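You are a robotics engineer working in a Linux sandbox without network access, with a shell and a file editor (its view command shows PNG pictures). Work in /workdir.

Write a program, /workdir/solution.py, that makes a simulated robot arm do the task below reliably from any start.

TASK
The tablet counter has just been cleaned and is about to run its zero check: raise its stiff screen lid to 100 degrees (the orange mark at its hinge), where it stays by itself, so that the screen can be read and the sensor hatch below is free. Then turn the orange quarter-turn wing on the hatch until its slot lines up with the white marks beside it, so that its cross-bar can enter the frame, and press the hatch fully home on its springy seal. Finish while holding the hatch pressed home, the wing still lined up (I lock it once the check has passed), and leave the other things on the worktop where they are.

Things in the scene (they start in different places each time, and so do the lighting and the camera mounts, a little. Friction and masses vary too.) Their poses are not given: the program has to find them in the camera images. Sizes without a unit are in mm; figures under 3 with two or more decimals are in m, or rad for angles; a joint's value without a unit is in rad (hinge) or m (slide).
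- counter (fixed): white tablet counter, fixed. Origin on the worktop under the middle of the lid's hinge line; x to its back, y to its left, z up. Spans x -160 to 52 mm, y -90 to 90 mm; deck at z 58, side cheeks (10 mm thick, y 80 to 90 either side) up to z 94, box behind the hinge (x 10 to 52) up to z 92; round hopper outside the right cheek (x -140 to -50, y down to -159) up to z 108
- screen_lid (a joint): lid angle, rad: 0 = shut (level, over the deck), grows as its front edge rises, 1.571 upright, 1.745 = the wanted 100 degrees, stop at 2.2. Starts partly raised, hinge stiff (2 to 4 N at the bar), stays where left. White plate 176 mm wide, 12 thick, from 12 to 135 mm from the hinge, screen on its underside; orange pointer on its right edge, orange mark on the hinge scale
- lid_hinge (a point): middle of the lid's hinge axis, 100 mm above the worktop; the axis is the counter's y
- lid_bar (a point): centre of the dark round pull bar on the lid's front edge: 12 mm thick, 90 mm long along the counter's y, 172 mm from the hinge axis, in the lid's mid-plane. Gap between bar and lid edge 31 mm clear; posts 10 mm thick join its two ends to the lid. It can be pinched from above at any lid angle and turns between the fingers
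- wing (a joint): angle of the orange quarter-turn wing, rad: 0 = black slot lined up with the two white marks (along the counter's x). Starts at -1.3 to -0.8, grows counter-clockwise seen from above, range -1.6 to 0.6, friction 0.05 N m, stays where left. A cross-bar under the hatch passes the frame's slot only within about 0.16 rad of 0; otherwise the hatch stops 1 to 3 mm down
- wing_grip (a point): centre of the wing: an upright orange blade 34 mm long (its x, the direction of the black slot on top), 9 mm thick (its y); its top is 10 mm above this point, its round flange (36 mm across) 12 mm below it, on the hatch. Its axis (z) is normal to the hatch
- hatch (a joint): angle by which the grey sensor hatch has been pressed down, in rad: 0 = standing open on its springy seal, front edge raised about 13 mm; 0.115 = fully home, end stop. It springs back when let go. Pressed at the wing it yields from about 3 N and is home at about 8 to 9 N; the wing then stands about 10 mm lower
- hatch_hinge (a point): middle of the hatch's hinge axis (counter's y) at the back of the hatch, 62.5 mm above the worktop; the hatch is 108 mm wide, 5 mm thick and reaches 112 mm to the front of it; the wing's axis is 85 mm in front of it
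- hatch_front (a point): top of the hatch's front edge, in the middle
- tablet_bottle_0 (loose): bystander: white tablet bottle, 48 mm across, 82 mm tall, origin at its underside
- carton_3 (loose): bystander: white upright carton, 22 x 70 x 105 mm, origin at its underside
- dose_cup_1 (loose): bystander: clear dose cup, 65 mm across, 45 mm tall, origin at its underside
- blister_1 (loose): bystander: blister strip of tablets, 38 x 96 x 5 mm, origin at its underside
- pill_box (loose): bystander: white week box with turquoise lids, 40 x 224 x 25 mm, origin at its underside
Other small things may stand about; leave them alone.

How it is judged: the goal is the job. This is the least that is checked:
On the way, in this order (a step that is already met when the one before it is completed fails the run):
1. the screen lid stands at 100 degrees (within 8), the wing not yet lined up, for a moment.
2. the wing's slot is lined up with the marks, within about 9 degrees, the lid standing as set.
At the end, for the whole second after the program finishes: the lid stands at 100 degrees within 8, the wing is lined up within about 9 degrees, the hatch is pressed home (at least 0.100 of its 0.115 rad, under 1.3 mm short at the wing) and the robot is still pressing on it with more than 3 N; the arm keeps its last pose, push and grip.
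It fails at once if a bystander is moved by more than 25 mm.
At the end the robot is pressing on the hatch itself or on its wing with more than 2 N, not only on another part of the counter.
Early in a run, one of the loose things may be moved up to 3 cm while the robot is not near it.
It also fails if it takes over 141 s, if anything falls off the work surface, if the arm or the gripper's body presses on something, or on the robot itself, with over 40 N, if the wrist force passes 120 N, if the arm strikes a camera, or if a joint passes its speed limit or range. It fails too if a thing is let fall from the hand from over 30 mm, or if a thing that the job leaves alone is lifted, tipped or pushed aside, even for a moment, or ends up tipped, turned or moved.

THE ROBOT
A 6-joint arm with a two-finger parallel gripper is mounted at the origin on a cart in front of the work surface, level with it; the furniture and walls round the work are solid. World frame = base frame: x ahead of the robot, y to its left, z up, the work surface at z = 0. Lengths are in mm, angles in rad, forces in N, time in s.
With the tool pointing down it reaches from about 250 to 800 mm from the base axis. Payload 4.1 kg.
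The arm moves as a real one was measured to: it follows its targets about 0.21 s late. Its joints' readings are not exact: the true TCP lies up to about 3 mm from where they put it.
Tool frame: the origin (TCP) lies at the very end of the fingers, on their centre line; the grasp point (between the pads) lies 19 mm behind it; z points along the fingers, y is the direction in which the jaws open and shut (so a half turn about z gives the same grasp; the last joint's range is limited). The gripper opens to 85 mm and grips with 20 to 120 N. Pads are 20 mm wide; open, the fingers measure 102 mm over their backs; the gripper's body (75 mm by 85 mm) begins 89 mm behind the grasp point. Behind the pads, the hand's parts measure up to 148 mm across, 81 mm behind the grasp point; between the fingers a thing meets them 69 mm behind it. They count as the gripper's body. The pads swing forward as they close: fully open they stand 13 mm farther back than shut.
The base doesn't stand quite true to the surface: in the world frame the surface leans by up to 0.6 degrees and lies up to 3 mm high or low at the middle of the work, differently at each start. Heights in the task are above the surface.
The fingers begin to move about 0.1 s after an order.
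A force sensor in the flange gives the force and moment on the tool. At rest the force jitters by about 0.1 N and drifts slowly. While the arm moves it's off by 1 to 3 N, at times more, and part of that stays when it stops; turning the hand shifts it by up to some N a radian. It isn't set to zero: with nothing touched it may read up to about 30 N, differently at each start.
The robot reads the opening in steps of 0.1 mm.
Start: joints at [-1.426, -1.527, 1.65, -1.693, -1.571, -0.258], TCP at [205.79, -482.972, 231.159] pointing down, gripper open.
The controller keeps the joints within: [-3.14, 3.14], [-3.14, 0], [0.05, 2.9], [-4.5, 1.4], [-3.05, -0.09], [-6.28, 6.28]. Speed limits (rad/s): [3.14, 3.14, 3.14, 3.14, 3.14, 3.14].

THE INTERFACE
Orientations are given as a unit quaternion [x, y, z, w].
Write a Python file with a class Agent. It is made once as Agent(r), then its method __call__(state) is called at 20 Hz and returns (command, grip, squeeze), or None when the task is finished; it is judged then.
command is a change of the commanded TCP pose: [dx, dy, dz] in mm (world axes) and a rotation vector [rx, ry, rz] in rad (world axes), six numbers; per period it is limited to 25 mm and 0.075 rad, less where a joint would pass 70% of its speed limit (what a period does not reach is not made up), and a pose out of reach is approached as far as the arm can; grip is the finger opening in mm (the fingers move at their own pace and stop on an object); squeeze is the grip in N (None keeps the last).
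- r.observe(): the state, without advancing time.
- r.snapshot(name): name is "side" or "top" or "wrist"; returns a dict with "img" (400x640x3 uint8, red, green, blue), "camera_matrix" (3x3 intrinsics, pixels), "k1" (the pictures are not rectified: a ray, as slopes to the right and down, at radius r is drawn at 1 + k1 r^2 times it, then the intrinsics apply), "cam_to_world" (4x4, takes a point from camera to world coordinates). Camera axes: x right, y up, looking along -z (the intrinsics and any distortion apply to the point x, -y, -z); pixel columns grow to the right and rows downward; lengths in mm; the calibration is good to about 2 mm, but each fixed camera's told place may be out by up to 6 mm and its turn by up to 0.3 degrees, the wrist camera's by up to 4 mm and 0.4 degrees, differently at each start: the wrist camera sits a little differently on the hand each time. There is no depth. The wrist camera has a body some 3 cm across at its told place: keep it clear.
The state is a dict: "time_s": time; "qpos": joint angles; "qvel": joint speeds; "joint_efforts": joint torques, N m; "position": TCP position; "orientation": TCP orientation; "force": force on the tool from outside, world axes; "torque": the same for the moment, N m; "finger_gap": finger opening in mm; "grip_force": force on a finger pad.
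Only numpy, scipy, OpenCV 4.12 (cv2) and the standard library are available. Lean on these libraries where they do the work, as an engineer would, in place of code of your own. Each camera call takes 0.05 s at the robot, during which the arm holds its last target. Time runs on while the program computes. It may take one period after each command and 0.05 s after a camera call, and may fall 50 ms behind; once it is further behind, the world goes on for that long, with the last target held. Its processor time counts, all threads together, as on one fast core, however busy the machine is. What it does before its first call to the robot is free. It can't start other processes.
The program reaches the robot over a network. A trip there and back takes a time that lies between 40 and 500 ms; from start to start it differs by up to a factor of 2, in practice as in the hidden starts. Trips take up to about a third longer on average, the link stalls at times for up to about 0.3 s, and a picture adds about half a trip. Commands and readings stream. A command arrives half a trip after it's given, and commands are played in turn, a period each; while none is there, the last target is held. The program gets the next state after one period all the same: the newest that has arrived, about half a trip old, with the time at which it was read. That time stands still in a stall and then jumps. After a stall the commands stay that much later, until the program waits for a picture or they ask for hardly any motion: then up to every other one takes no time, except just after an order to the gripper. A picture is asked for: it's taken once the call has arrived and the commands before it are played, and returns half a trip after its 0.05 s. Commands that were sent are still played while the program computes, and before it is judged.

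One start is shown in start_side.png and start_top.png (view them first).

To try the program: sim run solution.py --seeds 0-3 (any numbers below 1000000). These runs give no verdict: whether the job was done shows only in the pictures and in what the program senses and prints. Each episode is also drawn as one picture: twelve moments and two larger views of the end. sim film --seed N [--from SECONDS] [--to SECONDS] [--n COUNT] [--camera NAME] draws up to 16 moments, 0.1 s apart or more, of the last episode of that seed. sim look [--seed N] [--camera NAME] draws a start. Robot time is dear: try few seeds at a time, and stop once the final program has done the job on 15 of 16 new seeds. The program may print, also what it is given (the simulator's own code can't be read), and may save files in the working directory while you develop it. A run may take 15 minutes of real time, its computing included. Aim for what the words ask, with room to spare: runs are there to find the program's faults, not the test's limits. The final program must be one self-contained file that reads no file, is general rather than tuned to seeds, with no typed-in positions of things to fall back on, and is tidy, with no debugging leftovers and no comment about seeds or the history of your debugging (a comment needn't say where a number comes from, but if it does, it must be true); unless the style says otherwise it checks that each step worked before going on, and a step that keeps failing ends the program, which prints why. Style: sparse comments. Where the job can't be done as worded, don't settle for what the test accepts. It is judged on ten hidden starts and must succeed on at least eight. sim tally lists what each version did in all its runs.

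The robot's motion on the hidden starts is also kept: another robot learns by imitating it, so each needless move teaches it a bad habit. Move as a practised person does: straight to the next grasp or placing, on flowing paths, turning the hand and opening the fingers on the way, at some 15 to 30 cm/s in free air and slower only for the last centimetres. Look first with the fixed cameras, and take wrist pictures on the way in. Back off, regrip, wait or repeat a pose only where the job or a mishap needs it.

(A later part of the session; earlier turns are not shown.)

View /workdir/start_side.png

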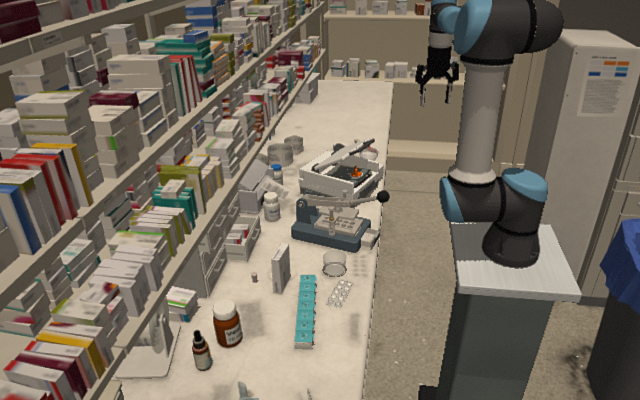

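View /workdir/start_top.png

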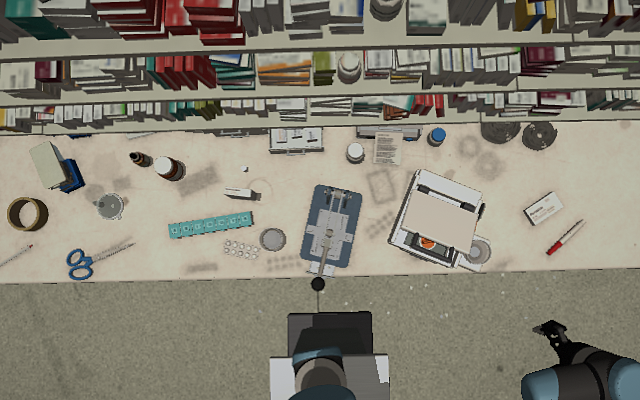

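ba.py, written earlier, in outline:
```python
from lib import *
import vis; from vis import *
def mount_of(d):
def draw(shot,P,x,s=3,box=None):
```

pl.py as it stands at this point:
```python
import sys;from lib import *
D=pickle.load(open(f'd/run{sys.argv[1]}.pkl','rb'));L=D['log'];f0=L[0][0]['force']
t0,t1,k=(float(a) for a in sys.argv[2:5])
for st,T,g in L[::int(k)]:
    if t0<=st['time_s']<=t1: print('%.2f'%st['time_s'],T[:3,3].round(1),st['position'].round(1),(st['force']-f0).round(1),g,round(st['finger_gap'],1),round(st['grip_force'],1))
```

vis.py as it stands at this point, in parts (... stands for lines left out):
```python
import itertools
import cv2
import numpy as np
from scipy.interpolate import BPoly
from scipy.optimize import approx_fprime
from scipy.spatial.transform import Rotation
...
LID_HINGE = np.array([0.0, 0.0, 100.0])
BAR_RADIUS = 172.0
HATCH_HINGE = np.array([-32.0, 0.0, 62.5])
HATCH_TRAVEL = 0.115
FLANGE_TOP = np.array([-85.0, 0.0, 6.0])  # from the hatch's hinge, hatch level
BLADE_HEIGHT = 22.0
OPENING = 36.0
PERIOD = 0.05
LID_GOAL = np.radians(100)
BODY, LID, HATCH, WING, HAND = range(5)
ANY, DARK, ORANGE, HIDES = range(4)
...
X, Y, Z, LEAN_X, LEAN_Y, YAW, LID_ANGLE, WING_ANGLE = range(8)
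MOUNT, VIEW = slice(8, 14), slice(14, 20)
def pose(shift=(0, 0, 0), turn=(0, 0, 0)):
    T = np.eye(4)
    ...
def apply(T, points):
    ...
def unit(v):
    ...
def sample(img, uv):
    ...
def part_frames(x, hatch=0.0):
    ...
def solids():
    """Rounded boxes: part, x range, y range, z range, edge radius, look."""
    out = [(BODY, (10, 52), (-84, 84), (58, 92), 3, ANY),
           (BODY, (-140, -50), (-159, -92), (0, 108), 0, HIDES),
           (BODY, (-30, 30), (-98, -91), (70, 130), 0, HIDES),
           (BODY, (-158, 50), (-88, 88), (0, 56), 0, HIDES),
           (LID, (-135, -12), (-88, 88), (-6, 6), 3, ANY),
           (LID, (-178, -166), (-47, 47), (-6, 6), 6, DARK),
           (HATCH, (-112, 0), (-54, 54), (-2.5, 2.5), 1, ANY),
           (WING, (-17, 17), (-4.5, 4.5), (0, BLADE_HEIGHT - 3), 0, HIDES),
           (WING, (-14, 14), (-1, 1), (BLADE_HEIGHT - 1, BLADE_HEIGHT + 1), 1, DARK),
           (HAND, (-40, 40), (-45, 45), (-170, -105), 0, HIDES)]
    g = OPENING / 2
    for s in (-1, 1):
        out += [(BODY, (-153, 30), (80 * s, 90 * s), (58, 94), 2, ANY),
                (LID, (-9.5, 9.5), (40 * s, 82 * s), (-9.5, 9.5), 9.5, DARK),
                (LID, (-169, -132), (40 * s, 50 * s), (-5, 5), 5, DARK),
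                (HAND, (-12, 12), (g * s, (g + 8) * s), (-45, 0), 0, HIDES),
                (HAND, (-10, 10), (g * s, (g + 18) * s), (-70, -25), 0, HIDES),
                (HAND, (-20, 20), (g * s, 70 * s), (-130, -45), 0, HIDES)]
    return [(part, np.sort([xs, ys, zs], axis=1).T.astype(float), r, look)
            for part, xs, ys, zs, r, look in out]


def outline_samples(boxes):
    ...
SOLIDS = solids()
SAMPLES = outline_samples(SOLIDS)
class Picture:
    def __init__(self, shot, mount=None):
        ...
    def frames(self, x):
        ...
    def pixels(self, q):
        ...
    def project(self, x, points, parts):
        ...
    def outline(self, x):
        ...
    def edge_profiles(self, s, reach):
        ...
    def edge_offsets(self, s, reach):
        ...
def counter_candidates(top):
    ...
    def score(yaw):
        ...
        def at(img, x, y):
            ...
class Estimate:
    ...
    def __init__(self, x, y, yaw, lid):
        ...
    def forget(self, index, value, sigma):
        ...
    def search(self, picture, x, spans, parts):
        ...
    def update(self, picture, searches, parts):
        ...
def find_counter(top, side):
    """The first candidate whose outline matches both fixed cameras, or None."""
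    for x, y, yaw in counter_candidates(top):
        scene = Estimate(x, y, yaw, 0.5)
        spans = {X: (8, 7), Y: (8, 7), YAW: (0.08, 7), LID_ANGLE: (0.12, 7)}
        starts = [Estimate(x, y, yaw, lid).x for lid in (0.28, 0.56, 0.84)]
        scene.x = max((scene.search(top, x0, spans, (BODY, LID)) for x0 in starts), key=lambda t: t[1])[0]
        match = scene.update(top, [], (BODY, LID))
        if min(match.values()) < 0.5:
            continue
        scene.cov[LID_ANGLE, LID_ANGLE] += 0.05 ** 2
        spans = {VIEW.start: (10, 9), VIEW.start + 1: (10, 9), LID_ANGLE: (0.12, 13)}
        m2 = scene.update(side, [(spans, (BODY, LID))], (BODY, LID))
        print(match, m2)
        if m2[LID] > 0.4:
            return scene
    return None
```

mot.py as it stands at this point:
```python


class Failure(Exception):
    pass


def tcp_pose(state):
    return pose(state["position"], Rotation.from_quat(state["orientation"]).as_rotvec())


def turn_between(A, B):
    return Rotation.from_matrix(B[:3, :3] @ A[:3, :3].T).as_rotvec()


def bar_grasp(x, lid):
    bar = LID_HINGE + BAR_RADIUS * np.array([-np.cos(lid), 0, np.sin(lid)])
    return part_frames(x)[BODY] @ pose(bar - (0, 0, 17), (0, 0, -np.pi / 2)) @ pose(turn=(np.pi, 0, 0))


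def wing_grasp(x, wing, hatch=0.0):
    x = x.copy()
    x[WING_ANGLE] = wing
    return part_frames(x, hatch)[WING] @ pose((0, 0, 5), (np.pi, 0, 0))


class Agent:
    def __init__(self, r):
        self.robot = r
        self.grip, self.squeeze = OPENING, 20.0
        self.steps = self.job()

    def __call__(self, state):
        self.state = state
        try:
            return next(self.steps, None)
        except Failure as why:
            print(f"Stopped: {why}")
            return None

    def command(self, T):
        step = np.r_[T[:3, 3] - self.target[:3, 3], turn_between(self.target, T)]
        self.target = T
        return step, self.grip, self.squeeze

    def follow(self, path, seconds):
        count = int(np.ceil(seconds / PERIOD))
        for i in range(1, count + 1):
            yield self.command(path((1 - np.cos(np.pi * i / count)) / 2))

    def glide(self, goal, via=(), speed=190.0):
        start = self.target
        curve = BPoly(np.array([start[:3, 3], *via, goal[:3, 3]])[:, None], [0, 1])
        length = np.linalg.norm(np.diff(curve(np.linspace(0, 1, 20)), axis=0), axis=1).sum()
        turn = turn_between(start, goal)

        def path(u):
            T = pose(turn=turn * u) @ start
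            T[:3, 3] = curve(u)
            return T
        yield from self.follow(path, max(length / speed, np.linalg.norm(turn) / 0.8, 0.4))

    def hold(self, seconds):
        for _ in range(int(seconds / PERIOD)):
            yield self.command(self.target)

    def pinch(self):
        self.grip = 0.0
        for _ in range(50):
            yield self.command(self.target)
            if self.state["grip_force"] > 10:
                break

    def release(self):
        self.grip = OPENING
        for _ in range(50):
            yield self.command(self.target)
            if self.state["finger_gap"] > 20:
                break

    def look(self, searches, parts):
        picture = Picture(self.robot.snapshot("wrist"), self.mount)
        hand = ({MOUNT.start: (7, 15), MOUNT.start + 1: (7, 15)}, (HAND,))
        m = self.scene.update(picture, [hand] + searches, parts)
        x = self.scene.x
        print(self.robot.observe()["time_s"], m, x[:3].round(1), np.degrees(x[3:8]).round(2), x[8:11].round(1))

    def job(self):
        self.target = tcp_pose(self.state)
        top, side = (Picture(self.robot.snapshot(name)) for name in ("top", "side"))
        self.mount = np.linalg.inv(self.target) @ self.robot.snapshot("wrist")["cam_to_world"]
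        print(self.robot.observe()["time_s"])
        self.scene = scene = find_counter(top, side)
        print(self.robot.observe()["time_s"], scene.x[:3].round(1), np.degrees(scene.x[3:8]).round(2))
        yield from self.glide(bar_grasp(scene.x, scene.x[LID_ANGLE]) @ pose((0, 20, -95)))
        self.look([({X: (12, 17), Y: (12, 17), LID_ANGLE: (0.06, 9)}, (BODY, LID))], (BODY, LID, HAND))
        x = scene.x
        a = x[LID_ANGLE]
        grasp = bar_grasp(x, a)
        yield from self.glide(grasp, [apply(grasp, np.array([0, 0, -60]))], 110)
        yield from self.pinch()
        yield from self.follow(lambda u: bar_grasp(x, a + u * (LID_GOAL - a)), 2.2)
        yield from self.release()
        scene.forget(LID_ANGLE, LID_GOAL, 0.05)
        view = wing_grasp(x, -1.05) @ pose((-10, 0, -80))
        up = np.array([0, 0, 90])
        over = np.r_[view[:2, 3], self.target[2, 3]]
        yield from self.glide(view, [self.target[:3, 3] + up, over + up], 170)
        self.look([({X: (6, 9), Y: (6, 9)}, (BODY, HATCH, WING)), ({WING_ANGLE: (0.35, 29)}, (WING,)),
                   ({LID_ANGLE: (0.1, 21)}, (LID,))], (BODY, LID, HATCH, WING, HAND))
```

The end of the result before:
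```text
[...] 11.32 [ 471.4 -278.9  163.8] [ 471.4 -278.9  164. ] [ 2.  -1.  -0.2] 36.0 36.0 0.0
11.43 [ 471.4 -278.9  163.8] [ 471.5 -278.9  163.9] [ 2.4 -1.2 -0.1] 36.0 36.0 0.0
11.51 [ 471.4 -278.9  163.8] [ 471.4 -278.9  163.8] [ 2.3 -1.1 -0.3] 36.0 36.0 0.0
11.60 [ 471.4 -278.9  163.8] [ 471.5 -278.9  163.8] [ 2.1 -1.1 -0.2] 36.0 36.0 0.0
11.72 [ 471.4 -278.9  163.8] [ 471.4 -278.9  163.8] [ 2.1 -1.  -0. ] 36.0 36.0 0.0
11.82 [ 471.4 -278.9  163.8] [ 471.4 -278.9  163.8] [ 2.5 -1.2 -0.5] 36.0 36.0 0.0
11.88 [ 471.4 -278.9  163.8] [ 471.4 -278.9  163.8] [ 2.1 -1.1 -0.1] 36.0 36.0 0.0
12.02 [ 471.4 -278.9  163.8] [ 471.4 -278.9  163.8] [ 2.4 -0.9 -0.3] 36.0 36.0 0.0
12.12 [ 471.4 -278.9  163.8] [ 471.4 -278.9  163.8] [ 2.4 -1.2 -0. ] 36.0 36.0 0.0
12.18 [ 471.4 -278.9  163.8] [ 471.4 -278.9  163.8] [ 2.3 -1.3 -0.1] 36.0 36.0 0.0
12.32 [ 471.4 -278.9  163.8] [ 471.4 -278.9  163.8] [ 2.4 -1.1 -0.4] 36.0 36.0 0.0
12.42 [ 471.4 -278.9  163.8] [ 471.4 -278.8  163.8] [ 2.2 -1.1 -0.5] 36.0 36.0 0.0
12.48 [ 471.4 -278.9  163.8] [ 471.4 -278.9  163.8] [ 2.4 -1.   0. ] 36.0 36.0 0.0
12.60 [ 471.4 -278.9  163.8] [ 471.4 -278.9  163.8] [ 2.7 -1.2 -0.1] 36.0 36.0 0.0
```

```bash
cd /workdir; cat > t2.py <<'E'
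from ba import *
import sys
D=pickle.load(open(f'd/run{sys.argv[1]}.pkl','rb'));S=D['shots'];M=mount_of(S[2])
x=D['x'];P=Picture(S[4],M)
a=draw(S[4],P,x,3)
b=crop(S[4]['img'],260,110,130,130,7)
cv2.imwrite('m.png',tile([a,b],2))
E
python3 t2.py 0
```

View /workdir/m.png

View /workdir/pics/film_3_0.png

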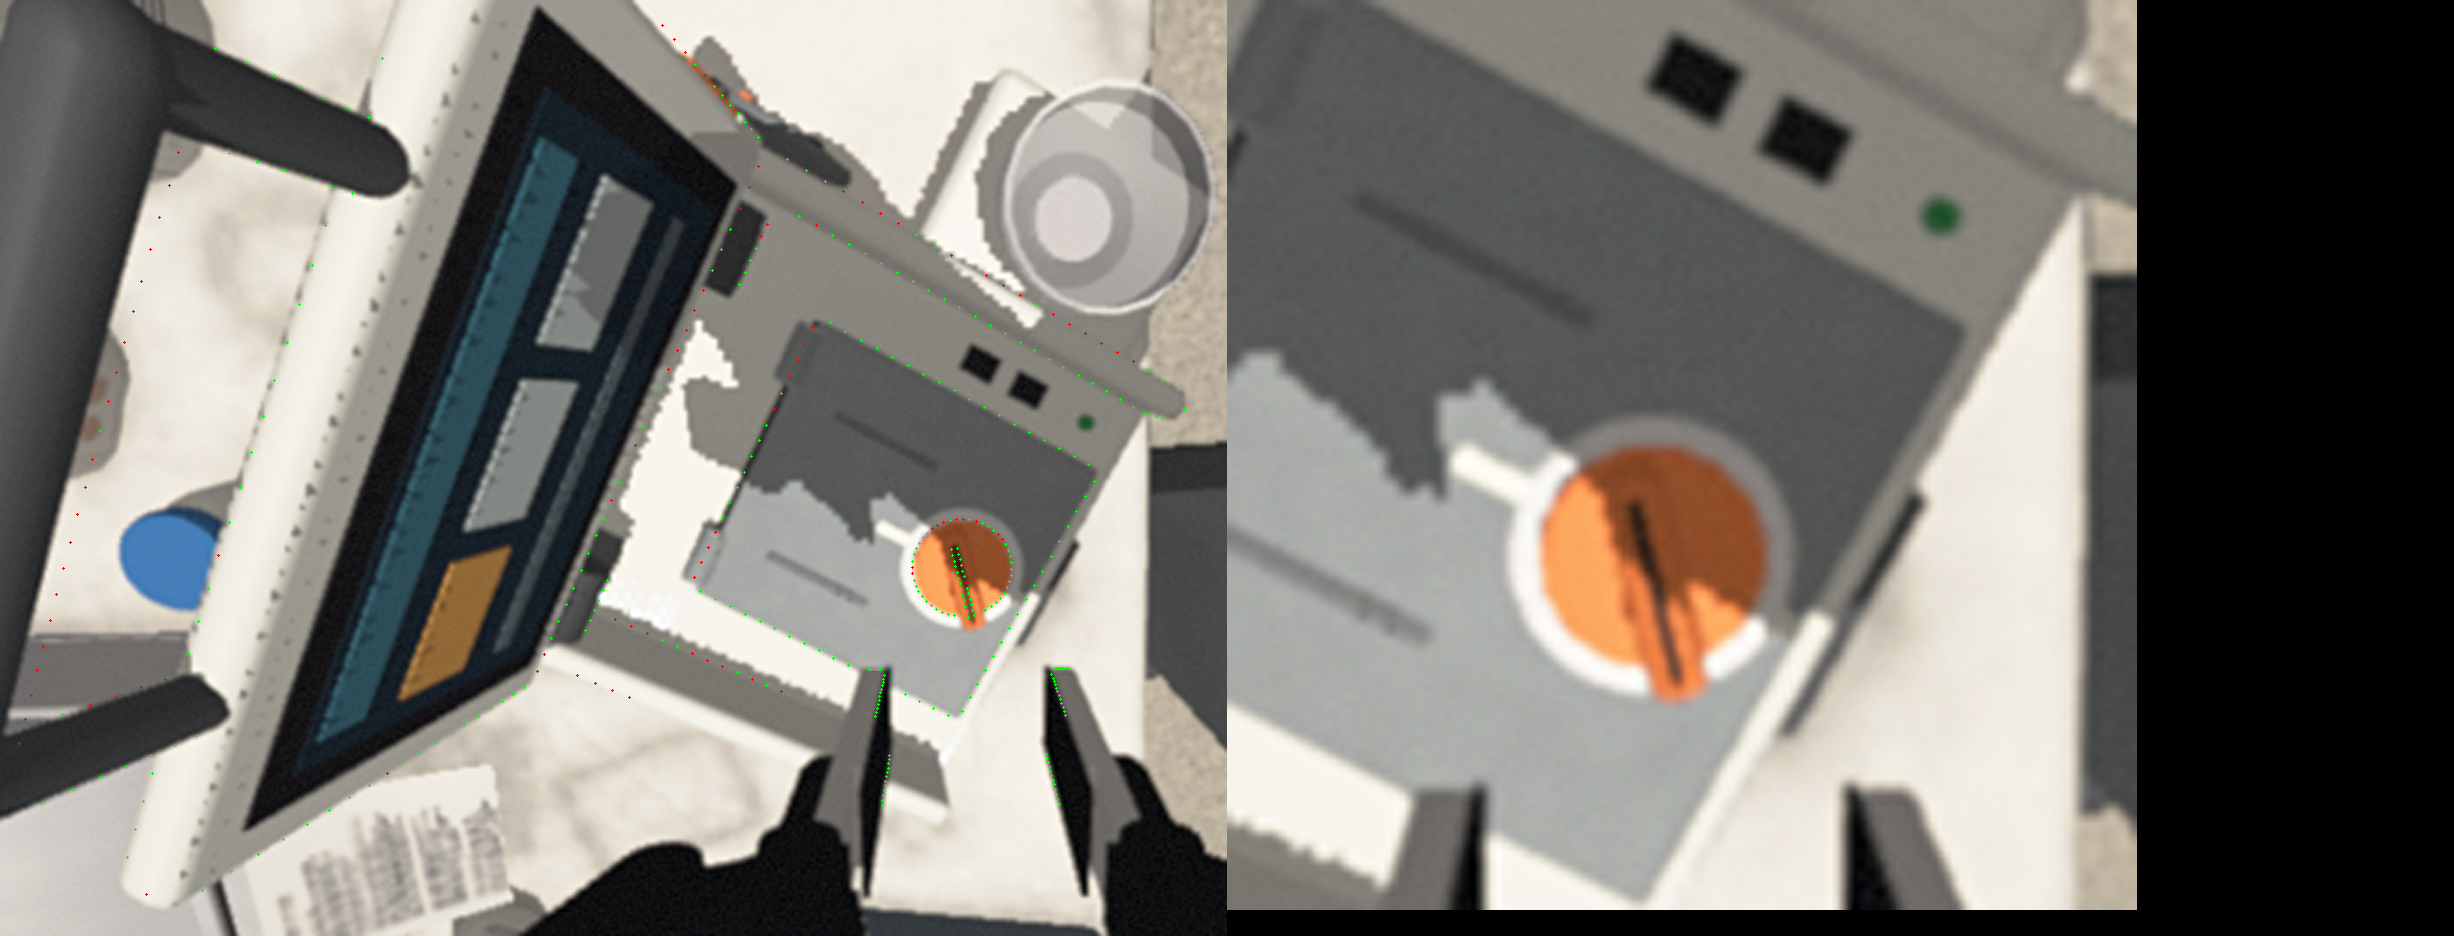

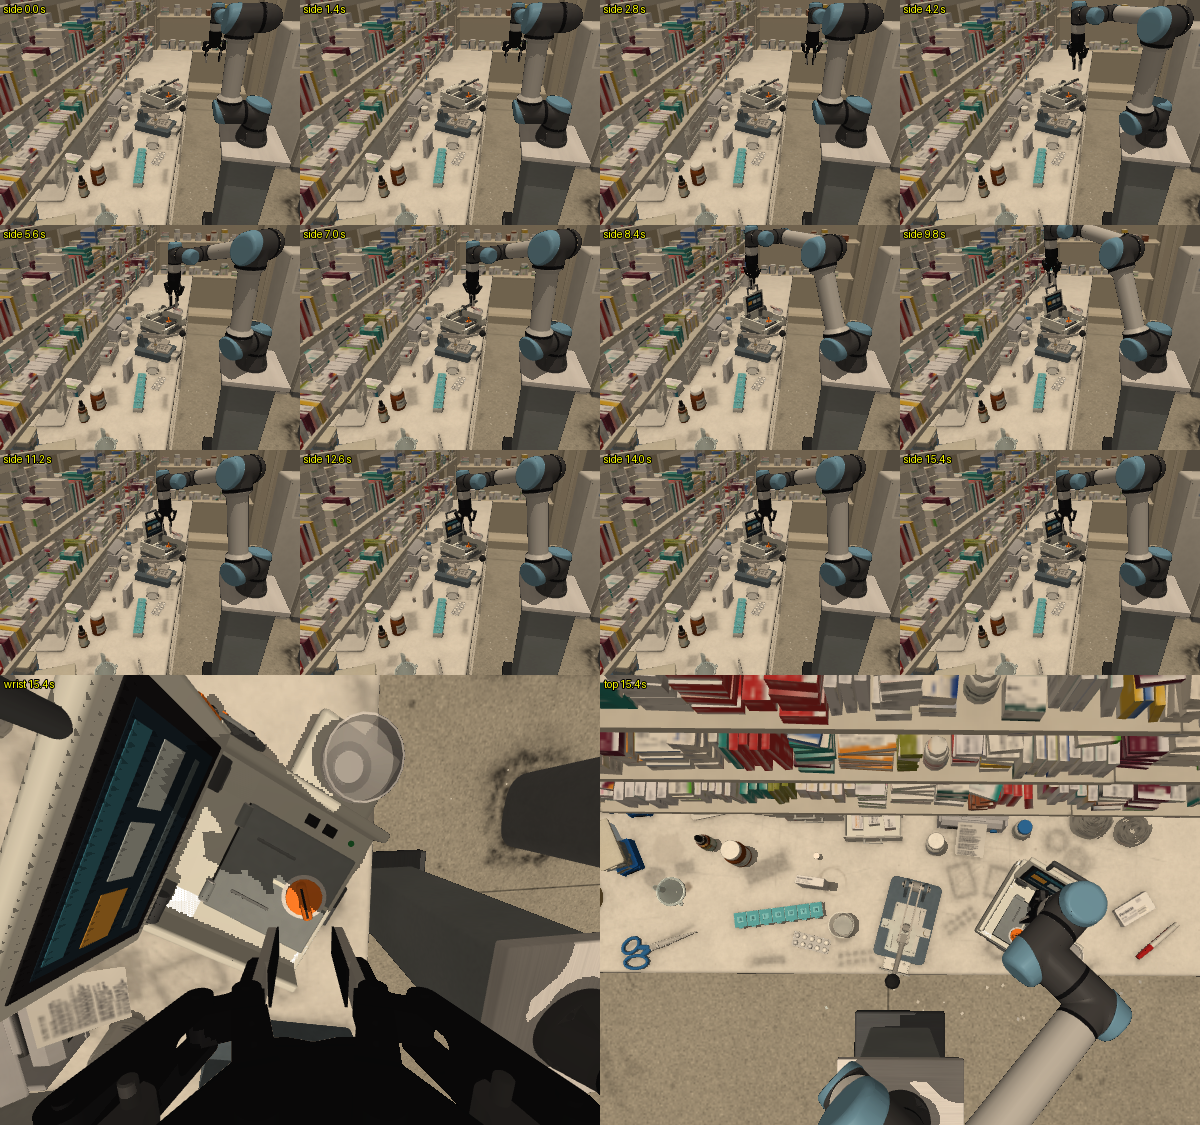

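```bash
cd /workdir; cat > t3.py <<'E'
from ba import *
D=pickle.load(open('d/run0.pkl','rb'));S=D['shots'];M=mount_of(S[2])
x=D['x'];P=Picture(S[4],M);o=P.outline(x);x0=np.maximum(o['uv'].min(0)-15,0).astype(int)
F=P.frames(x);c=dict(S[4]);c['cam_to_world']=np.linalg.inv(F[LID])
print(onz(c,(np.array([(538,8),(737,186),(530,662),(245,828)])+.5)/3-.5+x0,-6.5))
c['cam_to_world']=np.linalg.inv(F[HATCH])
print(onz(c,(np.array([(1096,468),(958,716),(783,385),(735,500)])+.5)/3-.5+x0,2.5))
# kinematics
from scipy.optimize import least_squares
def fk(q,all=False):
    T=pose(turn=(0,0,np.pi));out=[]
    for th,d,a,al in zip(q,[162.5,0,0,133.3,99.7,99.6+208],[0,-425,-392.2,0,0,0],[np.pi/2,0,0,np.pi/2,-np.pi/2,0]):
        T=T@pose(turn=(0,0,th))@pose((a,0,d),(al,0,0));out.append(T[:3,3])
    return out if all else T
q0=np.array([-1.426,-1.527,1.65,-1.693,-1.571,-0.258]);print(fk(q0))
def ik(G):
    return least_squares(lambda q:np.r_[(fk(q)-G)[:3,3],200*(fk(q)-G)[:3,:3].ravel()],[-.8,-1.6,1.7,-1.6,-1.57,1.3]).x
for hx,hy,yaw in((520,-235,-10),(520,-235,-32),(610,-345,-32)):
  for tilt,up,a in((35,0,17),(25,85,17),(35,85,17),(10,0,100)):
    a=np.radians(a);G=pose((hx,hy,0),(0,0,np.radians(yaw)))@pose((-172*np.cos(a),0,100+172*np.sin(a)),(0,-np.radians(tilt),0))@pose((0,0,up-17),(0,0,-np.pi/2))@pose(turn=(np.pi,0,0))
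    q=ik(G);w=fk(q,1);print(hx,hy,yaw,tilt,up,q,w[2].round(),w[4].round())
E
python3 t3.py
```

```text
[[-125.07  -74.44   -6.5 ]
 [ -24.33  -73.76   -6.5 ]
 [ -24.48   74.52   -6.5 ]
 [-124.46   74.54   -6.5 ]]
[[-110.24  -54.14    2.5 ]
 [-111.57   52.26    2.5 ]
 [   0.41  -27.67    2.5 ]
 [  -1.6    16.81    2.5 ]]
[[  -0.92   -0.39   -0.    205.04]
 [  -0.39    0.92    0.   -482.77]
 [  -0.      0.     -1.    231.29]
 [   0.      0.      0.      1.  ]]
520 -235 -10 35 0 [-1.27 -2.13  2.56 -2.32 -1.03 -1.01] [  39. -126.  358.] [ 194. -177.  388.]
520 -235 -10 25 85 [-1.24 -2.21  2.3  -1.88 -1.19 -1.03] [  44. -130.  469.] [ 202. -179.  491.]
520 -235 -10 35 85 [-1.5  -2.39  2.42 -1.77 -0.98 -1.27] [  6. -81. 441.] [ 146. -169.  458.]
520 -235 -10 10 0 [-0.68 -1.46  1.58 -1.84 -1.49 -0.5 ] [ 339. -273.  540.] [ 500. -231.  556.]
520 -235 -32 35 0 [-0.82 -2.1   2.63 -2.69 -1.42 -0.21] [ 86. -91. 332.] [239. -60. 388.]
520 -235 -32 25 85 [-0.81 -2.24  2.36 -2.11 -1.47 -0.23] [ 87. -90. 450.] [246. -64. 491.]
520 -235 -32 35 85 [-0.9  -2.44  2.53 -2.24 -1.38 -0.28] [ 42. -52. 403.] [198. -34. 458.]
520 -235 -32 10 0 [-0.66 -1.46  1.58 -1.86 -1.55 -0.1 ] [ 343. -269.  538.] [ 503. -224.  556.]
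610 -345 -32 35 0 [-0.84 -1.66  2.36 -2.86 -1.41 -0.24] [ 175. -196.  333.] [ 329. -170.  388.]
610 -345 -32 25 85 [-0.84 -1.83  2.15 -2.31 -1.45 -0.25] [ 176. -195.  450.] [ 336. -174.  491.]
610 -345 -32 35 85 [-0.89 -1.93  2.34 -2.57 -1.38 -0.28] [ 132. -163.  403.] [ 288. -144.  458.]
610 -345 -32 10 0 [-0.71 -1.14  1.17 -1.77 -1.54 -0.15] [ 431. -371.  538.] [ 593. -334.  556.]
```

```bash
cd /workdir; python3 - <<'E'
s=open('vis.py').read()
s=s.replace("           (HATCH, (-112","           (LID, (-124.5, -24.5), (-74.3, 74.3), (-6.9, -6.1), 0.4, DARK),\n           (HATCH, (-112")
s=s.replace("        print(match, m2)\n","")
open('vis.py','w').write(s)
E
cat > mot.py <<'E'


class Mishap(Exception):
    pass


def tcp_pose(state):
    return pose(state["position"], Rotation.from_quat(state["orientation"]).as_rotvec())


def turn_between(A, B):
    return Rotation.from_matrix(B[:3, :3] @ A[:3, :3].T).as_rotvec()


def bar_tilt(lid):
    """The hand leans to the front on a low lid; upright, the pinched bar would wedge."""
    return np.interp(lid, (0.4, LID_GOAL), (0.6, 0.15))


def bar_grasp(x, lid, tilt):
    bar = LID_HINGE + BAR_RADIUS * np.array([-np.cos(lid), 0, np.sin(lid)])
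    return (part_frames(x)[BODY] @ pose(bar, (0, -tilt, 0))
            @ pose((0, 0, -BAR_DEPTH), (0, 0, -np.pi / 2)) @ POINT_DOWN)


def wing_grasp(x, wing, hatch=0.0):
    x = x.copy()
    x[WING_ANGLE] = wing
    return part_frames(x, hatch)[WING] @ pose((0, 0, TIP_CLEARANCE)) @ POINT_DOWN


def behind(T, distance):
    return T[:3, 3] - distance * T[:3, 2]

POINT_DOWN = pose(turn=(np.pi, 0, 0))
BAR_DEPTH=17.0
TIP_CLEARANCE=5.0
STIFFNESS=15.0


class Agent:
    def __init__(self, r):
        self.robot = r
        self.grip, self.squeeze = OPENING, 20.0
        self.steps = self.job()

    def __call__(self, state):
        self.state = state
        try:
            return next(self.steps, None)
        except Mishap as why:
            print(f"Stopped: {why}")
            return None

    def command(self, T):
        step = np.r_[T[:3, 3] - self.target[:3, 3], turn_between(self.target, T)]
        self.target = T
        return step, self.grip, self.squeeze

    def hold(self, periods, until=lambda: False):
        for count in range(periods):
            if until():
                return count
            yield self.command(self.target)
        return periods

    def glide(self, goal, via=(), speed=190.0):
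        start = self.target
        curve = BPoly(np.array([start[:3, 3], *via, goal[:3, 3]])[:, None], [0, 1])
        length = np.linalg.norm(np.diff(curve(np.linspace(0, 1, 20)), axis=0), axis=1).sum()
        turn = turn_between(start, goal)
        for u in eased(max(length / speed, np.linalg.norm(turn) / 0.7, 0.4)):
            T = pose(turn=turn * u) @ start
            T[:3, 3] = curve(u)
            yield self.command(T)

    def load(self):
        return self.state["force"] - self.unloaded

    def comply(self, T, axes):
        load = self.load() * axes
        size = np.linalg.norm(load)
        self.give += unit(load) * max(size - 6, 0) / STIFFNESS * 0.8 * PERIOD
        return self.command(pose(self.give) @ T)

    def pinch(self, squeeze):
        self.unloaded, self.give = self.state["force"], np.zeros(3)
        self.grip, self.squeeze = 0.0, squeeze
        self.echo = yield from self.hold(50, lambda: self.state["grip_force"] > 10)

    def release(self):
        self.grip = OPENING
        yield from self.hold(50, lambda: self.state["finger_gap"] > 14)

    def look(self, searches, parts):
        picture = Picture(self.robot.snapshot("wrist"), self.mount)
        hand = ({MOUNT.start: (7, 15), MOUNT.start + 1: (7, 15)}, (HAND,))
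        m = self.scene.update(picture, [hand] + searches, parts)
        x = self.scene.x
        np.set_printoptions(suppress=True)
        print(self.robot.observe()["time_s"], np.round(list(m.values()),2), x[:3].round(1), np.degrees(x[3:8]).round(2), x[8:11].round(1))

    def job(self):
        self.target = tcp_pose(self.state)
        top, side = (Picture(self.robot.snapshot(name)) for name in ("top", "side"))
        self.mount = np.linalg.inv(self.target) @ self.robot.snapshot("wrist")["cam_to_world"]
        print(self.mount[:3,3])
        self.scene = scene = find_counter(top, side)
        print(self.robot.observe()["time_s"], scene.x[:3].round(1), np.degrees(scene.x[3:8]).round(2))
        yield from self.glide(bar_grasp(scene.x, scene.x[LID_ANGLE], 0.4) @ pose((0, 8, -85)))
        self.look([({X: (12, 17), Y: (12, 17), LID_ANGLE: (0.06, 9)}, (BODY, LID))], (BODY, LID, HAND))
        x = scene.x
        a = x[LID_ANGLE]
        grasp = bar_grasp(x, a, bar_tilt(a))
        yield from self.glide(grasp, [behind(grasp, 45)], 110)
        yield from self.pinch(20)
        for u in eased(1.9):
            lid = a + u * (LID_GOAL - a)
            yield self.comply(bar_grasp(x, lid, bar_tilt(lid)), (1, 1, 1))
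        yield from self.hold(3)
        yield from self.release()
        scene.forget(LID_ANGLE, LID_GOAL, 0.05)
        view = wing_grasp(x, -1.05) @ pose((-10, 0, -80))
        clear = behind(self.target, 90)
        yield from self.glide(view, [clear, np.r_[view[:2, 3], clear[2]]], 180)
        self.look([({X: (6, 9), Y: (6, 9)}, (BODY, HATCH, WING)), ({WING_ANGLE: (0.35, 29)}, (WING,)),
                   ({LID_ANGLE: (0.1, 21)}, (LID,))], (BODY, LID, HATCH, WING, HAND))
        x = scene.x
        w = x[WING_ANGLE]
        grasp = wing_grasp(x, w)
        yield from self.glide(grasp, [behind(grasp, 45)], 100)
        yield from self.pinch(30)
        for u in eased(abs(w) / 0.85):
            yield self.comply(wing_grasp(x, w * (1 - u)), (1, 1, 0))
        for u in eased(1.0):
            yield self.comply(wing_grasp(x, 0, u * (HATCH_TRAVEL + 0.008)), (1, 1, 0))
        yield from self.hold(self.echo)


def eased(seconds):
    count = int(np.ceil(seconds / PERIOD))
    return (1 - np.cos(np.pi * np.arange(1, count + 1) / count)) / 2
E
cat vis.py mot.py log.py > dev.py; sim run dev.py --seeds 0-0; python3 pl.py 1 5 99 2
```

```text
seed 0: ran (19.45 s, 0.3 s of it while the program computed)
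  peaks (forces smoothed over 0.04 s; joint_speed as a share of its limit): {'wrist_N': 47.47, 'joint_speed': 0.44}
  printed:
    [  73.67729567   -2.01458531 -189.17950415]
    1.85 [ 559.5 -341.2   -1.7] [ -0.07   0.14 -31.56  29.43 -60.16]
    4.3 [0.7  0.75 0.98] [ 561.5 -344.3   -0.1] [ -0.1    0.15 -31.27  29.1  -60.16] [-2.1  2.9 -0.8]
    10.75 [0.81 0.82 0.91 0.93 1.  ] [ 561.1 -343.8    0.7] [  0.03  -0.04 -31.15  98.98 -48.56] [-2.2  2.8 -1.1]
    saved 1
seed 0 drawn, picture: /workdir/pics/film_4_0.png
1 run
5.03 [ 441.2 -270.7  169.3] [ 407.1 -247.5  236.2] [ 4.6 -3.6  2. ] 36.0 36.0 0.0
5.14 [ 441.2 -270.7  169.3] [ 412.3 -251.4  226.1] [ 3.6 -4.1  0.8] 0.0 36.0 0.0
5.20 [ 441.2 -270.7  169.3] [ 415.7 -253.9  219.4] [ 4.5 -4.3  1.4] 0.0 36.0 0.0
5.35 [ 441.2 -270.7  169.3] [ 425.6 -260.9  200. ] [ 4.9 -3.3  2.9] 0.0 36.0 0.0
5.45 [ 441.2 -270.7  169.3] [ 431.8 -265.   187.8] [ 4.4 -3.7  2. ] 0.0 36.0 0.0
5.53 [ 441.2 -270.7  169.3] [ 435.9 -267.6  179.7] [ 4.9 -4.   1.5] 0.0 36.0 0.0
5.65 [ 441.2 -270.7  169.3] [ 439.2 -269.5  173. ] [ 4.2 -3.5  2. ] 0.0 31.2 0.0
5.74 [ 441.2 -270.7  169.3] [ 440.3 -270.2  170.9] [ 5.2 -3.7  2.3] 0.0 17.6 0.0
5.83 [ 441.3 -270.7  169.7] [ 440.7 -270.4  170.1] [-15.6  11.   17.1] 0.0 10.4 25.0
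5.94 [ 442.4 -271.3  172.2] [ 440.7 -270.4  169.7] [-25.   17.3  23.2] 0.0 10.4 26.1
6.03 [ 444.6 -272.7  177.1] [ 440.7 -270.4  169.7] [-27.5  19.   25.1] 0.0 10.4 26.4
6.11 [ 448.2 -274.8  184.1] [ 440.7 -270.4  169.6] [-28.7  19.4  26. ] 0.0 10.4 26.5
6.25 [ 453.3 -277.9  192.7] [ 440.7 -270.4  169.6] [-29.   20.   25.9] 0.0 10.4 26.6
6.33 [ 460.1 -281.9  202.4] [ 440.7 -270.4  169.6] [-28.9  19.8  25.7] 0.0 10.4 26.6
6.44 [ 468.5 -287.   212.6] [ 440.7 -270.4  169.6] [-28.4  19.3  22.8] 0.0 10.4 26.3
6.55 [ 478.6 -293.1  222.7] [ 441.  -270.6  170.4] [-26.2  16.6  17.7] 0.0 10.4 25.7
6.64 [ 490.1 -300.   232.1] [ 442.3 -271.3  173.1] [-24.5  15.8  17.2] 0.0 10.4 25.6
6.69 [ 502.7 -307.6  240.2] [ 443.3 -272.   175.3] [-23.1  15.5  16.7] 0.0 10.4 25.5
6.83 [ 516.  -315.7  246.8] [ 448.3 -275.   184.3] [-15.    9.2  11.9] 0.0 10.4 24.6
6.95 [ 529.4 -323.8  251.5] [ 454.6 -278.9  194.1] [-7.8  4.2  7. ] 0.0 10.4 23.9
7.05 [ 542.4 -331.7  254.5] [ 461.7 -283.2  203.4] [-6.2  2.9  7. ] 0.0 10.4 23.9
7.13 [ 554.5 -339.   256. ] [ 468.8 -287.5  211.9] [-4.4  2.4  6. ] 0.0 10.4 23.5
7.22 [ 565.2 -345.5  256.2] [ 476.9 -292.5  220.1] [-4.4  2.8  6.4] 0.0 10.4 23.6
7.33 [ 574.1 -350.9  255.7] [ 489.  -299.8  230.4] [-2.4  1.9  7. ] 0.0 10.4 23.3
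7.40 [ 580.9 -355.1  254.8] [ 498.1 -305.4  236.8] [-2.5  1.2  7.9] 0.0 10.4 23.2
7.53 [ 585.6 -357.9  254. ] [ 515.3 -315.8  246.1] [-1.   0.7  7.1] 0.0 10.4 22.9
7.64 [ 587.9 -359.3  253.5] [ 529.4 -324.4  251.3] [ 0.1 -1.3  3.9] 0.0 10.4 22.5
7.74 [ 588.2 -359.5  253.4] [ 542.  -332.   254.2] [ 0.4 -1.3  4.1] 0.0 10.4 22.4
7.84 [ 588.2 -359.5  253.4] [ 553.8 -339.1  255.7] [ 1.4 -2.   4.1] 0.0 10.4 22.3
7.94 [ 588.2 -359.5  253.4] [ 564.1 -345.3  256.1] [ 0.9 -2.3  4. ] 36.0 10.4 22.2
8.04 [ 588.2 -359.5  253.4] [ 572.7 -350.5  255.7] [ 1.3 -2.5  3.2] 36.0 10.4 22.1
8.15 [ 588.2 -359.5  253.4] [ 579.8 -354.8  254.9] [ 1.1 -3.3  3.3] 36.0 10.4 22.1
8.25 [ 588.2 -359.5  253.4] [ 584.1 -357.4  254.2] [ 1.6 -3.9  3.5] 36.0 10.4 22.1
8.33 [ 588.2 -359.5  253.4] [ 586.1 -358.6  253.9] [ 1.6 -4.4  3.8] 36.0 10.4 22.1
8.43 [ 588.2 -359.5  253.4] [ 587.3 -359.2  253.7] [ 4.9 -4.3  0.8] 36.0 14.0 0.0
8.54 [ 587.8 -359.3  256.1] [ 588.  -359.4  253.5] [ 4.9 -3.6  0.7] 36.0 31.2 0.0
8.65 [ 586.4 -358.3  263.8] [ 588.1 -359.5  253.5] [ 4.8 -4.   0.4] 36.0 36.0 0.0
8.73 [ 583.1 -356.1  275.2] [ 588.2 -359.5  253.5] [ 5.  -3.7  0.7] 36.0 36.0 0.0
8.81 [ 576.9 -351.9  288.2] [ 588.2 -359.5  253.4] [ 4.7 -3.9  0.7] 36.0 36.0 0.0
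8.94 [ 567.2 -345.3  300.3] [ 588.2 -359.6  253.5] [ 5.  -3.8  0.5] 36.0 36.0 0.0
9.03 [ 554.1 -336.2  309. ] [ 588.2 -359.5  253.5] [ 4.7 -3.8  0.5] 36.0 36.0 0.0
9.13 [ 538.3 -325.3  311.8] [ 587.8 -359.3  255.6] [ 4.8 -3.8  0.1] 36.0 36.0 0.0
9.24 [ 521.5 -313.7  306.9] [ 586.6 -358.5  261.4] [ 4.9 -3.6 -0.5] 36.0 36.0 0.0
9.35 [ 505.5 -302.5  293.9] [ 583.7 -356.6  271.3] [ 5.7 -3.8 -0.5] 36.0 36.0 0.0
9.45 [ 492.  -293.2  273.5] [ 578.5 -353.1  282.6] [ 5.3 -3.6  0.4] 36.0 36.0 0.0
9.53 [ 482.  -286.2  247.9] [ 572.6 -349.1  291.3] [ 5.2 -3.4 -0.1] 36.0 36.0 0.0
9.63 [ 475.8 -281.9  220.4] [ 561.  -341.1  301.8] [ 5.8 -3.6  0.7] 36.0 36.0 0.0
9.73 [ 472.8 -279.8  194.9] [ 548.1 -332.2  307.3] [ 4.7 -2.9  0.5] 36.0 36.0 0.0
9.85 [ 471.8 -279.1  175.3] [ 531.2 -320.6  306.6] [ 4.3 -2.5  1.7] 36.0 36.0 0.0
9.94 [ 471.6 -279.   164.6] [ 517.4 -311.   299.4] [ 3.6 -1.4  0.3] 36.0 36.0 0.0
10.05 [ 471.5 -279.1  162.6] [ 502.2 -300.5  283. ] [ 3.2 -0.8  0.5] 36.0 36.0 0.0
10.88 [ 470.9 -280.1  158. ] [ 471.6 -279.   163.8] [ 2.4 -0.9  0.6] 36.0 36.0 0.0
10.99 [ 469.7 -281.7  149. ] [ 471.6 -279.   163.4] [ 2.3 -0.6 -0. ] 36.0 36.0 0.0
11.09 [ 468.2 -283.4  136.7] [ 471.6 -279.   163.3] [ 2.5 -0.7  0.3] 36.0 36.0 0.0
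11.19 [ 466.6 -284.5  122.3] [ 471.6 -279.   163.3] [ 2.4 -0.8  0.2] 36.0 36.0 0.0
11.31 [ 465.  -284.9  107.8] [ 471.6 -279.   163.2] [ 2.3 -0.9 -0.1] 36.0 36.0 0.0
11.41 [ 463.7 -284.8   95.3] [ 471.5 -279.2  162.6] [ 2.7 -1.3  0.2] 36.0 36.0 0.0
11.51 [ 462.8 -284.4   86.8] [ 471.2 -279.8  159.7] [ 2.6 -0.7 -0.1] 36.0 36.0 0.0
11.58 [ 462.5 -284.2   83.8] [ 470.7 -280.7  155.4] [ 2.4 -0.7  0.3] 36.0 36.0 0.0
11.71 [ 462.5 -284.2   83.8] [ 469.3 -282.4  143.8] [ 2.3 -1.   0.9] 0.0 36.0 0.0
11.80 [ 462.5 -284.2   83.8] [ 468.  -283.6  132.6] [ 2.2 -0.6  0.6] 0.0 36.0 0.0
11.88 [ 462.5 -284.2   83.8] [ 466.7 -284.3  121.4] [ 1.6 -1.4 -0.2] 0.0 36.0 0.0
11.97 [ 462.5 -284.2   83.8] [ 465.5 -284.7  110.3] [ 1.8 -0.6 -0.4] 0.0 36.0 0.0
12.11 [ 462.5 -284.2   83.8] [ 463.7 -284.6   94.9] [ 1.7 -0.6 -0.1] 0.0 36.0 0.0
12.17 [ 462.5 -284.2   83.8] [ 463.2 -284.4   90.7] [ 1.3 -0.5 -0.8] 0.0 36.0 0.0
12.26 [ 462.5 -284.2   83.8] [ 462.8 -284.3   86.9] [1.4 0.3 0. ] 0.0 26.4 0.0
12.40 [ 462.5 -284.2   83.8] [ 462.2 -284.3   84.7] [-4.5  1.3  6. ] 0.0 6.8 33.1
12.47 [ 462.5 -284.2   83.8] [ 462.2 -284.3   84.4] [-4.7  2.   7.2] 0.0 6.8 33.2
12.58 [ 462.5 -284.2   83.8] [ 462.2 -284.3   84.3] [-4.8  2.2  8. ] 0.0 6.8 33.3
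12.69 [ 462.5 -284.2   83.8] [ 462.2 -284.3   84.2] [-5.2  2.2  8.5] 0.0 6.8 33.3
12.80 [ 462.5 -284.2   83.8] [ 462.2 -284.3   84.2] [-5.1  2.5  8.8] 0.0 6.8 33.3
12.90 [ 462.4 -284.2   83.8] [ 462.2 -284.3   84.2] [-5.1  2.6  8.9] 0.0 6.8 33.3
12.97 [ 462.4 -284.2   83.8] [ 462.1 -284.3   84.2] [-5.1  2.   9. ] 0.0 6.8 33.3
13.11 [ 462.4 -284.2   83.8] [ 462.2 -284.3   84.2] [-4.8  2.7  8.5] 0.0 6.8 33.4
13.20 [ 462.4 -284.2   83.8] [ 462.2 -284.3   84.2] [-4.9  2.5  9.2] 0.0 6.8 33.4
13.30 [ 462.4 -284.2   83.8] [ 462.3 -284.3   84.2] [-4.4  2.4  8.3] 0.0 6.8 33.4
13.37 [ 462.4 -284.2   83.8] [ 462.3 -284.3   84.3] [-4.7  3.3  9.1] 0.0 6.8 33.4
13.49 [ 462.3 -284.1   83.3] [ 462.4 -284.2   84.3] [-5.3  3.8  8.9] 0.0 6.8 33.4
13.60 [ 462.1 -284.    82.3] [ 462.5 -284.1   84.3] [-4.6  3.7  8.3] 0.0 6.8 33.4
13.68 [ 461.8 -283.8   81. ] [ 462.6 -284.1   84.3] [-4.   4.2  8.2] 0.0 6.8 33.3
13.80 [ 461.5 -283.7   79.5] [ 462.6 -284.    84.2] [-4.9  3.4  7.8] 0.0 6.8 33.3
13.89 [ 461.3 -283.5   77.9] [ 462.7 -283.9   84.2] [-4.6  4.4  7.1] 0.0 6.8 33.3
14.01 [ 461.  -283.3   76.3] [ 462.7 -283.9   84.1] [-4.9  4.6  7.8] 0.0 6.8 33.3
14.10 [ 460.8 -283.2   75. ] [ 462.6 -283.8   83.9] [-5.1  4.8  8.3] 0.0 6.8 33.3
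14.18 [ 460.7 -283.1   74. ] [ 462.5 -283.7   83.3] [-5.1  5.   8.3] 0.0 6.8 33.3
14.27 [ 460.6 -283.1   73.5] [ 462.4 -283.7   82.6] [-5.9  4.6  8.7] 0.0 6.8 33.4
14.40 [ 460.6 -283.1   73.5] [ 462.  -283.5   81. ] [-5.4  4.9  9.2] 0.0 6.8 33.5
14.51 [ 460.6 -283.1   73.5] [ 461.8 -283.3   79.4] [-6.   5.9 10.8] 0.0 6.8 33.6
14.58 [ 460.6 -283.1   73.5] [ 461.6 -283.2   78.3] [-6.   6.1 10.2] 0.0 6.8 33.6
14.71 [ 460.6 -283.1   73.5] [ 461.4 -283.    76.6] [-6.3  6.  11.3] 0.0 6.8 33.7
14.81 [ 460.6 -283.1   73.5] [ 461.2 -282.9   75.5] [-6.   6.3 12.1] 0.0 6.8 33.8
14.84 [ 460.6 -283.1   73.5] [ 461.2 -283.    75.3] [-7.6  6.9 16.8] 0.0 6.8 34.3
15.00 [ 460.6 -283.1   73.5] [ 461.3 -283.    75. ] [-9.1  8.6 23.8] 0.0 6.8 34.9
15.08 [ 460.6 -283.1   73.5] [ 461.3 -283.1   75. ] [-9.6  9.3 25.1] 0.0 6.8 35.1
15.20 [ 460.6 -283.1   73.5] [ 461.3 -283.1   75. ] [-9.9  8.9 25.8] 0.0 6.8 35.1
15.31 [ 460.6 -283.1   73.5] [ 461.3 -283.1   75. ] [-9.8  9.3 26. ] 0.0 6.8 35.2
15.39 [ 460.6 -283.1   73.5] [ 461.3 -283.1   74.9] [-9.8  9.2 26. ] 0.0 6.8 35.2
15.47 [ 460.6 -283.1   73.5] [ 461.3 -283.    74.9] [-9.6  9.1 26. ] 0.0 6.8 35.2
15.57 [ 460.6 -283.1   73.5] [ 461.3 -283.1   74.9] [-9.7  9.3 26.1] 0.0 6.8 35.2
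15.64 [ 460.6 -283.1   73.5] [ 461.3 -283.1   75. ] [-9.8  9.1 26.1] 0.0 6.8 35.2
15.78 [ 460.6 -283.1   73.5] [ 461.3 -283.1   74.9] [-9.5  9.2 26.1] 0.0 6.8 35.2
15.87 [ 460.6 -283.1   73.5] [ 461.3 -283.1   75. ] [-9.9  9.4 26.2] 0.0 6.8 35.2
15.99 [ 460.6 -283.1   73.5] [ 461.3 -283.1   75. ] [-9.9  9.1 26.2] 0.0 6.8 35.2
16.08 [ 460.6 -283.1   73.5] [ 461.3 -283.1   75. ] [-9.8  8.8 26. ] 0.0 6.8 35.2
16.21 [ 460.6 -283.1   73.5] [ 461.3 -283.    75. ] [-10.    9.2  26. ] 0.0 6.8 35.2
16.31 [ 460.6 -283.1   73.5] [ 461.3 -283.1   74.9] [-9.8  8.8 26.1] 0.0 6.8 35.2
16.35 [ 460.6 -283.1   73.5] [ 461.3 -283.1   74.9] [-9.7  9.4 26.1] 0.0 6.8 35.2
16.49 [ 460.6 -283.1   73.5] [ 461.3 -283.1   74.9] [-9.7  9.  26.1] 0.0 6.8 35.2
16.60 [ 460.6 -283.1   73.5] [ 461.3 -283.    74.9] [-9.7  9.1 26.4] 0.0 6.8 35.2
```

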